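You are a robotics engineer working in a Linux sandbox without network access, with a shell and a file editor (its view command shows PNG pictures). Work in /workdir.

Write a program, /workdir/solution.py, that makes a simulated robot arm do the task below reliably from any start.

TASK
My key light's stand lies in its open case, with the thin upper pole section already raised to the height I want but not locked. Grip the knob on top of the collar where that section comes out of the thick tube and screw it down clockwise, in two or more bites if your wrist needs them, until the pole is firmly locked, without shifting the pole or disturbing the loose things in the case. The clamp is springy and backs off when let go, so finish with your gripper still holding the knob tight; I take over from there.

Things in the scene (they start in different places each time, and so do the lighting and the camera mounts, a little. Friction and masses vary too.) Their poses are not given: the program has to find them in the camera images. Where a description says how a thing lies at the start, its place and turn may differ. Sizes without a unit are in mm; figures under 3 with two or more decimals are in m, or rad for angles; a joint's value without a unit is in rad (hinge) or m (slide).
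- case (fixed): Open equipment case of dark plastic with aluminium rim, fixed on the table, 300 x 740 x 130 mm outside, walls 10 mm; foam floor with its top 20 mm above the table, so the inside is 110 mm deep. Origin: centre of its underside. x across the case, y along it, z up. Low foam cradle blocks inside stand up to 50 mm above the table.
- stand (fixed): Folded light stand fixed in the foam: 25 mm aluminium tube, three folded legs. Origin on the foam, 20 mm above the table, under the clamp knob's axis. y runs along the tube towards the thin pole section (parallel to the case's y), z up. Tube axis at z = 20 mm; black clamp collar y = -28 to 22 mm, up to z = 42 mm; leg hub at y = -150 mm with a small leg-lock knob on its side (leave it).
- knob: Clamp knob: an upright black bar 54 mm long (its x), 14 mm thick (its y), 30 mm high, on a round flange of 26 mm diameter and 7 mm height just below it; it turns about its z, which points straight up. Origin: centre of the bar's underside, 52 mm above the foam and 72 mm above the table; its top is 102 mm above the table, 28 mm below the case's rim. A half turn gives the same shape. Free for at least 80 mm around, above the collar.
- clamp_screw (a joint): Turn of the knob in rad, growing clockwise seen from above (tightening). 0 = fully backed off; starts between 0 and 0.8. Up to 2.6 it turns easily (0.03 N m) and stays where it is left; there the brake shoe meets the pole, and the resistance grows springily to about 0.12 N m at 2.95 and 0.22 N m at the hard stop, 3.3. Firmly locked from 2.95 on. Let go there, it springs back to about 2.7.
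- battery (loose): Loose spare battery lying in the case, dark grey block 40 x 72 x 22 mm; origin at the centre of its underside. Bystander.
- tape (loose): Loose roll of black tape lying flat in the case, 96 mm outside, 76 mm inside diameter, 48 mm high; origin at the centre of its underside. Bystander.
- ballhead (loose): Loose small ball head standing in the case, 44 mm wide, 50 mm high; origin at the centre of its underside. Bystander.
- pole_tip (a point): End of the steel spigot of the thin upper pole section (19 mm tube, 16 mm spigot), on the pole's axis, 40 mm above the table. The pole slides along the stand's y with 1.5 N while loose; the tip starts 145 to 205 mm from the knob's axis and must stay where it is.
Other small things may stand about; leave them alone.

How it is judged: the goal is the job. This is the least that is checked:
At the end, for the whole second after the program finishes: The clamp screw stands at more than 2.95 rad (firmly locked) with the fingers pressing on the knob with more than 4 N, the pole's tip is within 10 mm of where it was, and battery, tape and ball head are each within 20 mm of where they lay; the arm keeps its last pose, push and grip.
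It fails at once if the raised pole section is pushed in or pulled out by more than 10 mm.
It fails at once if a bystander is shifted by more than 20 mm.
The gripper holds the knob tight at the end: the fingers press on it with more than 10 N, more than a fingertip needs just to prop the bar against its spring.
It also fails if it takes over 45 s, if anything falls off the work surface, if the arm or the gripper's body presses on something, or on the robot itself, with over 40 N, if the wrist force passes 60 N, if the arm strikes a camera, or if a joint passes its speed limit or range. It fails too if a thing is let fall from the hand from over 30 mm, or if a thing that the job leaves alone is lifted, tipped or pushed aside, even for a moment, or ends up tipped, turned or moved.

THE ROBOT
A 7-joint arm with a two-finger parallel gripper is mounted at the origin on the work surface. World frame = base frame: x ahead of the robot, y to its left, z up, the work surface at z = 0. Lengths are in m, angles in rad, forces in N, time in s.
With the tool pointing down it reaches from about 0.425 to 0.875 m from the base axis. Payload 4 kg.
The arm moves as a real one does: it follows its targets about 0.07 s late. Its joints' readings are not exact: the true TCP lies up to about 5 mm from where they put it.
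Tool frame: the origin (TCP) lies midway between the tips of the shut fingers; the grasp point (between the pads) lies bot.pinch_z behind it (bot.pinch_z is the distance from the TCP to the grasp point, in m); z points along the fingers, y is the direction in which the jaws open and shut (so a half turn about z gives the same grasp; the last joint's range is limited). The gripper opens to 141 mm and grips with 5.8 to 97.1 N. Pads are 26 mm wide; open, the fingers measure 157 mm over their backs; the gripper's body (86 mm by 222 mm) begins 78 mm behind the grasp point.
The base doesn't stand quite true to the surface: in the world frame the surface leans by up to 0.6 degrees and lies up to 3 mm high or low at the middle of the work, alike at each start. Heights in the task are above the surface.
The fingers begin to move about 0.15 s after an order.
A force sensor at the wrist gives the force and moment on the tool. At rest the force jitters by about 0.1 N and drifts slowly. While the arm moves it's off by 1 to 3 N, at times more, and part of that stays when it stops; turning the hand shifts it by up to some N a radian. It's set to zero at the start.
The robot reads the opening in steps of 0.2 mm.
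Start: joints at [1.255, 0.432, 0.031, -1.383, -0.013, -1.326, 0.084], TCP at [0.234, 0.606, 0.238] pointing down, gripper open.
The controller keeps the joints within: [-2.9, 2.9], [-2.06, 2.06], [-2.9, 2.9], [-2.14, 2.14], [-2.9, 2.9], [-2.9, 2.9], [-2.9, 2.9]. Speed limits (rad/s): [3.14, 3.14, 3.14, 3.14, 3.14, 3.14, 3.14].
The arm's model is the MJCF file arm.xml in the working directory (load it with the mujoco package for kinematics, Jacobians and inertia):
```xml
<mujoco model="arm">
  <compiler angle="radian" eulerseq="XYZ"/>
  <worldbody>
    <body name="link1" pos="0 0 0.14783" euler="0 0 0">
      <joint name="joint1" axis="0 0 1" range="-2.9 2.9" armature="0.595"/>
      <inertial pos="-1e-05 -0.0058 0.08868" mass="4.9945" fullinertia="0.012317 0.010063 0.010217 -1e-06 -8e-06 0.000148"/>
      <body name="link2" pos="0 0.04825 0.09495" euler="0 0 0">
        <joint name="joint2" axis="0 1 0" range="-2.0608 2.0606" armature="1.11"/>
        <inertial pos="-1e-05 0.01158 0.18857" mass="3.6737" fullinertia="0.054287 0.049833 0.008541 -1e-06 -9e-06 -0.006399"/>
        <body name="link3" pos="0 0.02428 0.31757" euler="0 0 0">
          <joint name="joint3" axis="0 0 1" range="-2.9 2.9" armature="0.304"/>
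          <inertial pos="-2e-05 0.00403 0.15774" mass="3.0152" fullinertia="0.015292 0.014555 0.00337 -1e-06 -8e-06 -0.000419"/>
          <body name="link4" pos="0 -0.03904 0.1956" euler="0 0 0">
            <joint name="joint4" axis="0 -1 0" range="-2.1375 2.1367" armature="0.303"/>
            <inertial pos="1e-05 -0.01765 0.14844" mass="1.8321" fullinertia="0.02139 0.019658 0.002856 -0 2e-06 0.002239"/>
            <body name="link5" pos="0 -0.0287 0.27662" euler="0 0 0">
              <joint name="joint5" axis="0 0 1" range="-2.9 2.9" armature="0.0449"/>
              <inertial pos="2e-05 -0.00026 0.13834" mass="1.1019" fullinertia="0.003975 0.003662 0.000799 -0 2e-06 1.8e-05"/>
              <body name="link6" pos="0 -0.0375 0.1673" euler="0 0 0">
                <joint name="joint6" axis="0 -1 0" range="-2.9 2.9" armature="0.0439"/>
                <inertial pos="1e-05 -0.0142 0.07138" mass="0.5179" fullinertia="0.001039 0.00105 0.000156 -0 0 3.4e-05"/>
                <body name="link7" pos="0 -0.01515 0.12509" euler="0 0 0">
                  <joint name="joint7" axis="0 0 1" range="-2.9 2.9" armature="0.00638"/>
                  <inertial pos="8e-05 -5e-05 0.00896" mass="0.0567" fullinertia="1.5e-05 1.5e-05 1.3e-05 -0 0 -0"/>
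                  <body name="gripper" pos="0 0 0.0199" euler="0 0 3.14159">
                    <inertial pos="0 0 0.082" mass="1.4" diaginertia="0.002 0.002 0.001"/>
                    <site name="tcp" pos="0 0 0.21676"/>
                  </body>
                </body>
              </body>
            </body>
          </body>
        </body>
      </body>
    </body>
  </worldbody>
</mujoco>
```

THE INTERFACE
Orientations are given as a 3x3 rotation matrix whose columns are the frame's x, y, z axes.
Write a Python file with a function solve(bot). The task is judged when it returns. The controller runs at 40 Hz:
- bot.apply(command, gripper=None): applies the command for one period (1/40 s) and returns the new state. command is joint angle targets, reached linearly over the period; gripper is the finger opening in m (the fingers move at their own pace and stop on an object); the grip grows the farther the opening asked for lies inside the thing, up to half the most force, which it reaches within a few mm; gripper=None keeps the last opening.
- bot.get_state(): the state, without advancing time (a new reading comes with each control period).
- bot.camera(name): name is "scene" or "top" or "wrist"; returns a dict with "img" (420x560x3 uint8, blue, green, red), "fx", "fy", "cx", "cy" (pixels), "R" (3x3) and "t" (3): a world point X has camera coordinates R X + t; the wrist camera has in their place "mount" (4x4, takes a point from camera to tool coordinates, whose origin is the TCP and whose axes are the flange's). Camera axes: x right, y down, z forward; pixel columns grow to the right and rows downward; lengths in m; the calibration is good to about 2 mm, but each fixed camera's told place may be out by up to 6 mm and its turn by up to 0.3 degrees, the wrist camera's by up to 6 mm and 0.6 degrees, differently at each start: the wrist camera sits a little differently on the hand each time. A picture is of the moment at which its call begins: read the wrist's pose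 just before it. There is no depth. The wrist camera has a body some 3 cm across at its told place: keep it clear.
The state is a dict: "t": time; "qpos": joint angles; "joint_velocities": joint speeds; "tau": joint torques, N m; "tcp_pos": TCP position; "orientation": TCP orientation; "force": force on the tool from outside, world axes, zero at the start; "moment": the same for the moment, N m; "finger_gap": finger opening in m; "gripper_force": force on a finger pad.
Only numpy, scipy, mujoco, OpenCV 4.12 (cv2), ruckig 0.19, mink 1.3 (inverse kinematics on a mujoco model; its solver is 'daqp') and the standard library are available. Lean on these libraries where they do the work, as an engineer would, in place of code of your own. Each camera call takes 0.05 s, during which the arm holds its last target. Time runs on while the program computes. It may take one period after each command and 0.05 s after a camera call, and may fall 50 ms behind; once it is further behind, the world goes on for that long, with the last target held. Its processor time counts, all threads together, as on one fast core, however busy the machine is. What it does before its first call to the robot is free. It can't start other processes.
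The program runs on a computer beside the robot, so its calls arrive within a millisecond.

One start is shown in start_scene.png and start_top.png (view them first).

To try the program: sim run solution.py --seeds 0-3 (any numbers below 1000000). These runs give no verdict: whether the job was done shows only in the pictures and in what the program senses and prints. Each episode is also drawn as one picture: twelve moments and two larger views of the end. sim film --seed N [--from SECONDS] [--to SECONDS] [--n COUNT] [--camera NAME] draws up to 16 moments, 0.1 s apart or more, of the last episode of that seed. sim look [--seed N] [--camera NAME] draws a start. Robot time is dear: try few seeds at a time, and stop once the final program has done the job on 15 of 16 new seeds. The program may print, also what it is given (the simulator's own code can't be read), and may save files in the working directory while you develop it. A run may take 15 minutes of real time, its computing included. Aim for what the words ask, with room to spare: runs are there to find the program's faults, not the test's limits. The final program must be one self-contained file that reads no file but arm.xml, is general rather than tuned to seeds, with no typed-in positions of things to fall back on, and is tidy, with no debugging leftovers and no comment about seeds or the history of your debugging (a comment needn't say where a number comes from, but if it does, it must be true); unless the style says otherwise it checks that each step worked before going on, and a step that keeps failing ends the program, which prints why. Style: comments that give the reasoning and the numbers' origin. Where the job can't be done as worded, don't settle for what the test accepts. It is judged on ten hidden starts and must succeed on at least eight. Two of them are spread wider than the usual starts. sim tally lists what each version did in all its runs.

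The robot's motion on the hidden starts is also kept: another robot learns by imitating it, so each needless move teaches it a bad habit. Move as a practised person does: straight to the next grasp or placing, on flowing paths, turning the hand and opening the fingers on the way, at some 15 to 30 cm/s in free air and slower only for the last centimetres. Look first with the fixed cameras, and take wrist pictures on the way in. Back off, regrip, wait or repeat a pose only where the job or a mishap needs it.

View /workdir/start_scene.png

View /workdir/start_top.png

```bash
cd /workdir; ls -la; cat arm.xml | head -5; sim --help; sim run --help; sim look --help; sim film --help; nproc
```

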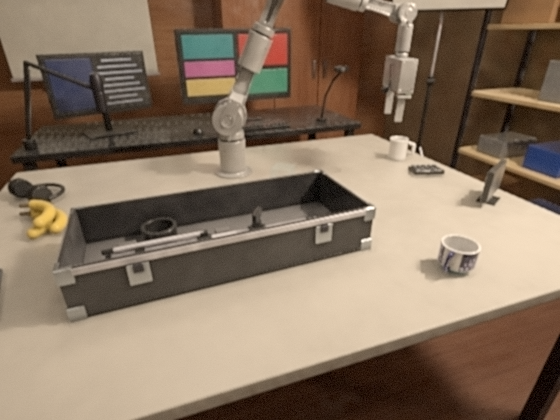

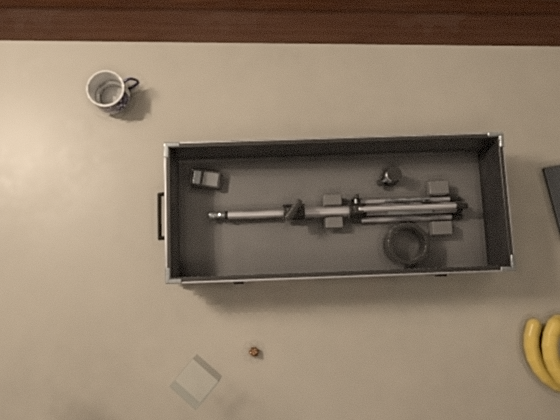

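```text
total 632
drwxr-xr-x  3 agent agent   4096 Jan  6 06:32 .
drwxr-xr-x 23 root  root    4096 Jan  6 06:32 ..
-rw-r--r--  1 agent agent   2415 Jan  1  1970 arm.xml
drwxr-xr-x  2 agent agent   4096 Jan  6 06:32 pics
-rw-r--r--  1 agent agent 331888 Jan  1  1970 start_scene.png
-rw-r--r--  1 agent agent 291625 Jan  1  1970 start_top.png
<mujoco model="arm">
  <compiler angle="radian" eulerseq="XYZ"/>
  <worldbody>
    <body name="link1" pos="0 0 0.14783" euler="0 0 0">
      <joint name="joint1" axis="0 0 1" range="-2.9 2.9" armature="0.595"/>
usage: sim [-h] {run,look,film,tally} ...

positional arguments:
  {run,look,film,tally}

options:
  -h, --help            show this help message and exit
usage: sim run [-h] [--seeds SEEDS] [--film] program

positional arguments:
  program

options:
  -h, --help     show this help message and exit
  --seeds SEEDS
  --film
usage: sim look [-h] [--seed SEED] [--camera CAMERA]

options:
  -h, --help       show this help message and exit
  --seed SEED
  --camera CAMERA
usage: sim film [-h] [--seed SEED] [--from START] [--to STOP] [--n N]
                [--camera CAMERA]

options:
  -h, --help       show this help message and exit
  --seed SEED
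  --from START
  --to STOP
  --n N
  --camera CAMERA
4
```

```bash
cd /workdir; for s in 0 1 2; do sim look --seed $s --camera top; done; sim look --seed 0 --camera wrist; sim look --seed 3; ls -la pics; sim tally
```

```text
picture: /workdir/pics/look_1.png
picture: /workdir/pics/look_2.png
picture: /workdir/pics/look_3.png
picture: /workdir/pics/look_4.png
picture: /workdir/pics/look_5.png
total 1496
drwxr-xr-x 2 agent agent   4096 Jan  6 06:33 .
drwxr-xr-x 3 agent agent   4096 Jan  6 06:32 ..
-rw-r--r-- 1 agent agent 287749 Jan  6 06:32 look_1.png
-rw-r--r-- 1 agent agent 302487 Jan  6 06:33 look_2.png
-rw-r--r-- 1 agent agent 293534 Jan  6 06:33 look_3.png
-rw-r--r-- 1 agent agent 292980 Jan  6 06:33 look_4.png
-rw-r--r-- 1 agent agent 338874 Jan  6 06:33 look_5.png
no runs yet
```

View /workdir/pics/look_1.png

View /workdir/pics/look_2.png

View /workdir/pics/look_3.png

View /workdir/pics/look_4.png

View /workdir/pics/look_5.png

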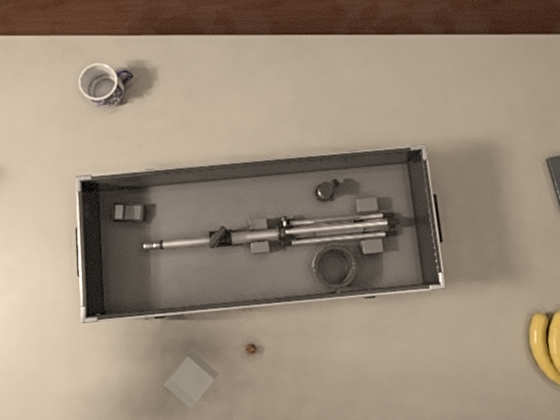

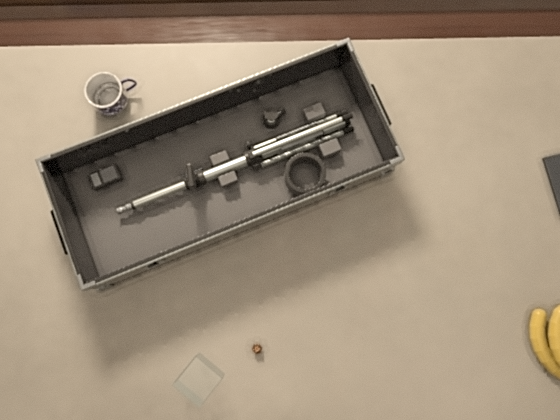

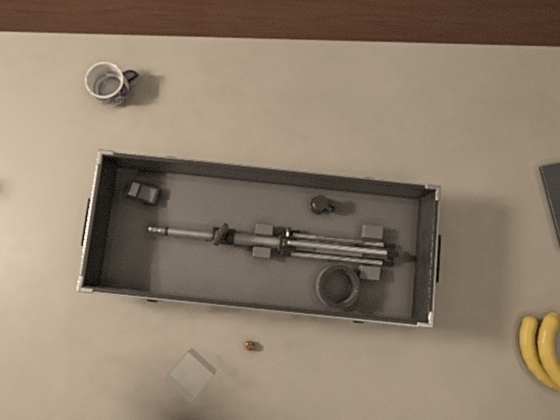

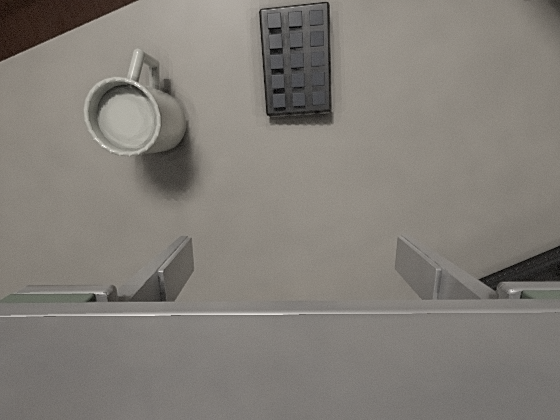

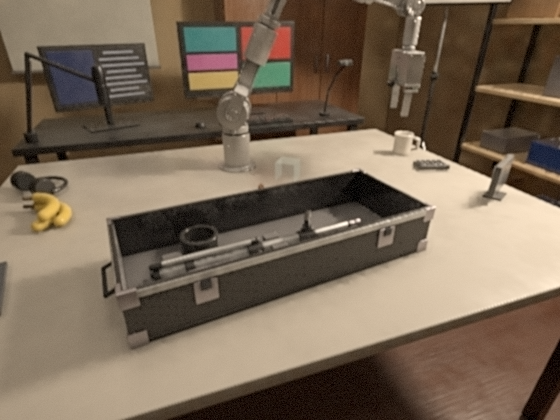

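```bash
cd /workdir; mkdir -p data; cat > grab.py <<'E'
import numpy as np, pickle, os, glob
def solve(bot):
    d={'state':bot.get_state(),'pinch':bot.pinch_z}
    for n in ('top','scene','wrist'): d[n]=bot.camera(n)
    k=len(glob.glob('data/g*.pkl'))
    import hashlib
    h=hashlib.md5(d['top']['t'].tobytes()).hexdigest()[:6]
    pickle.dump(d,open(f'data/g_{h}.pkl','wb'))
    np.set_printoptions(precision=4,suppress=True)
    print(h,bot.pinch_z,[a for a in dir(bot) if a[0]!='_'])
    print(d['state'])
    for n in ('top','scene','wrist'): print(n,{k:v for k,v in d[n].items() if k!='img'})
E
sim run grab.py --seeds 0-1; ls data
```

```text
seed 0: ran (1.45 s)
  peaks (forces smoothed over 0.04 s; joint_speed as a share of its limit): {'wrist_N': 0.01, 'joint_speed': 0.0}
  printed:
    aeafbd 0.0115 ['PlanningError', 'apply', 'camera', 'get_state', 'pinch_z']
    {'t': 0.0, 'qpos': array([ 1.2537,  0.4325,  0.0343, -1.3834, -0.0132, -1.3236,  0.0857]), 'joint_velocities': array([-0.0007, -0.0007, -0.0005,  0.0006, -0.0003,  0.0006,  0.0003]), 'tau': array([ -0.3208, -44.2507,  -1.8952,  18.7481,  -1.617 ,  -0.1976,
             0.0253]), 'tcp_pos': array([0.2334, 0.6078, 0.2383]), 'orientation': array([[ 0.3602,  0.9329, -0.0008],
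           [ 0.9329, -0.3602,  0.0026],
           [ 0.0022, -0.0017, -1.    ]]), 'force': array([0., 0., 0.]), 'moment': array([-0.0014, -0.0009, -0.0022]), 'gripper_force': 0.0, 'finger_gap': 0.14053000000000002}
    top {'fx': 518.0135891473325, 'fy': 518.0135891473325, 'cx': 273.4284501868105, 'cy': 213.59689621916644, 'R': array([[-0.0073, -1.    , -0.0031],
           [-0.9899,  0.0077, -0.1418],
           [ 0.1419,  0.002 , -0.9899]]), 't': array([-0.0231,  0.5776,  1.134 ])}
    scene {'fx': 352.30847573629626, 'fy': 352.30847573629626, 'cx': 274.42337846678356, 'cy': 212.9911846896003, 'R': array([[ 0.3242,  0.946 ,  0.0096],
           [ 0.4501, -0.1453, -0.8811],
           [-0.8321,  0.2899, -0.4728]]), 't': array([-0.1704, -0.1928,  1.504 ])}
    wrist {'fx': 299.63930994189064, 'fy': 299.63930994189064, 'cx': 280.32206615056447, 'cy': 209.29944693135997, 'mount': array([[-0.0003, -0.971 , -0.2392,  0.0751],
           [ 1.    , -0.0002, -0.0002, -0.0088],
           [ 0.0001, -0.2392,  0.971 , -0.1962],
           [ 0.    ,  0.    ,  0.    ,  1.    ]])}
seed 1: ran (1.45 s)
  peaks (forces smoothed over 0.04 s; joint_speed as a share of its limit): {'wrist_N': 0.01, 'joint_speed': 0.0}
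  printed:
    923aac 0.0115 ['PlanningError', 'apply', 'camera', 'get_state', 'pinch_z']
    {'t': 0.0, 'qpos': array([ 1.2537,  0.4325,  0.0342, -1.3834, -0.0132, -1.3236,  0.0857]), 'joint_velocities': array([-0.0006, -0.0005,  0.0009,  0.0012, -0.0002,  0.0001,  0.0005]), 'tau': array([ -0.3183, -44.2322,  -1.8863,  18.7702,  -1.6005,  -0.1905,
             0.025 ]), 'tcp_pos': array([0.2334, 0.6078, 0.2383]), 'orientation': array([[ 0.3602,  0.9329, -0.0008],
           [ 0.9329, -0.3602,  0.0027],
           [ 0.0022, -0.0017, -1.    ]]), 'force': array([0., 0., 0.]), 'moment': array([ 0.0021, -0.0049,  0.0015]), 'gripper_force': 0.0, 'finger_gap': 0.14053000000000002}
    top {'fx': 518.0135891473325, 'fy': 518.0135891473325, 'cx': 273.4284501868105, 'cy': 213.59689621916644, 'R': array([[-0.02  , -0.9998, -0.0087],
           [-0.9884,  0.0211, -0.1505],
           [ 0.1507,  0.0056, -0.9886]]), 't': array([-0.0008,  0.5735,  1.1524])}
    scene {'fx': 352.30847573629626, 'fy': 352.30847573629626, 'cx': 274.42337846678356, 'cy': 212.9911846896003, 'R': array([[ 0.3513,  0.9362,  0.0134],
           [ 0.4189, -0.1444, -0.8965],
           [-0.8373,  0.3205, -0.4429]]), 't': array([-0.1939, -0.1795,  1.4963])}
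    wrist {'fx': 299.63930994189064, 'fy': 299.63930994189064, 'cx': 280.32206615056447, 'cy': 209.29944693135997, 'mount': array([[-0.0003, -0.971 , -0.2392,  0.0751],
           [ 1.    , -0.0002, -0.0002, -0.0088],
           [ 0.0001, -0.2392,  0.971 , -0.1962],
           [ 0.    ,  0.    ,  0.    ,  1.    ]])}
2 run
g_923aac.pkl
g_aeafbd.pkl
```

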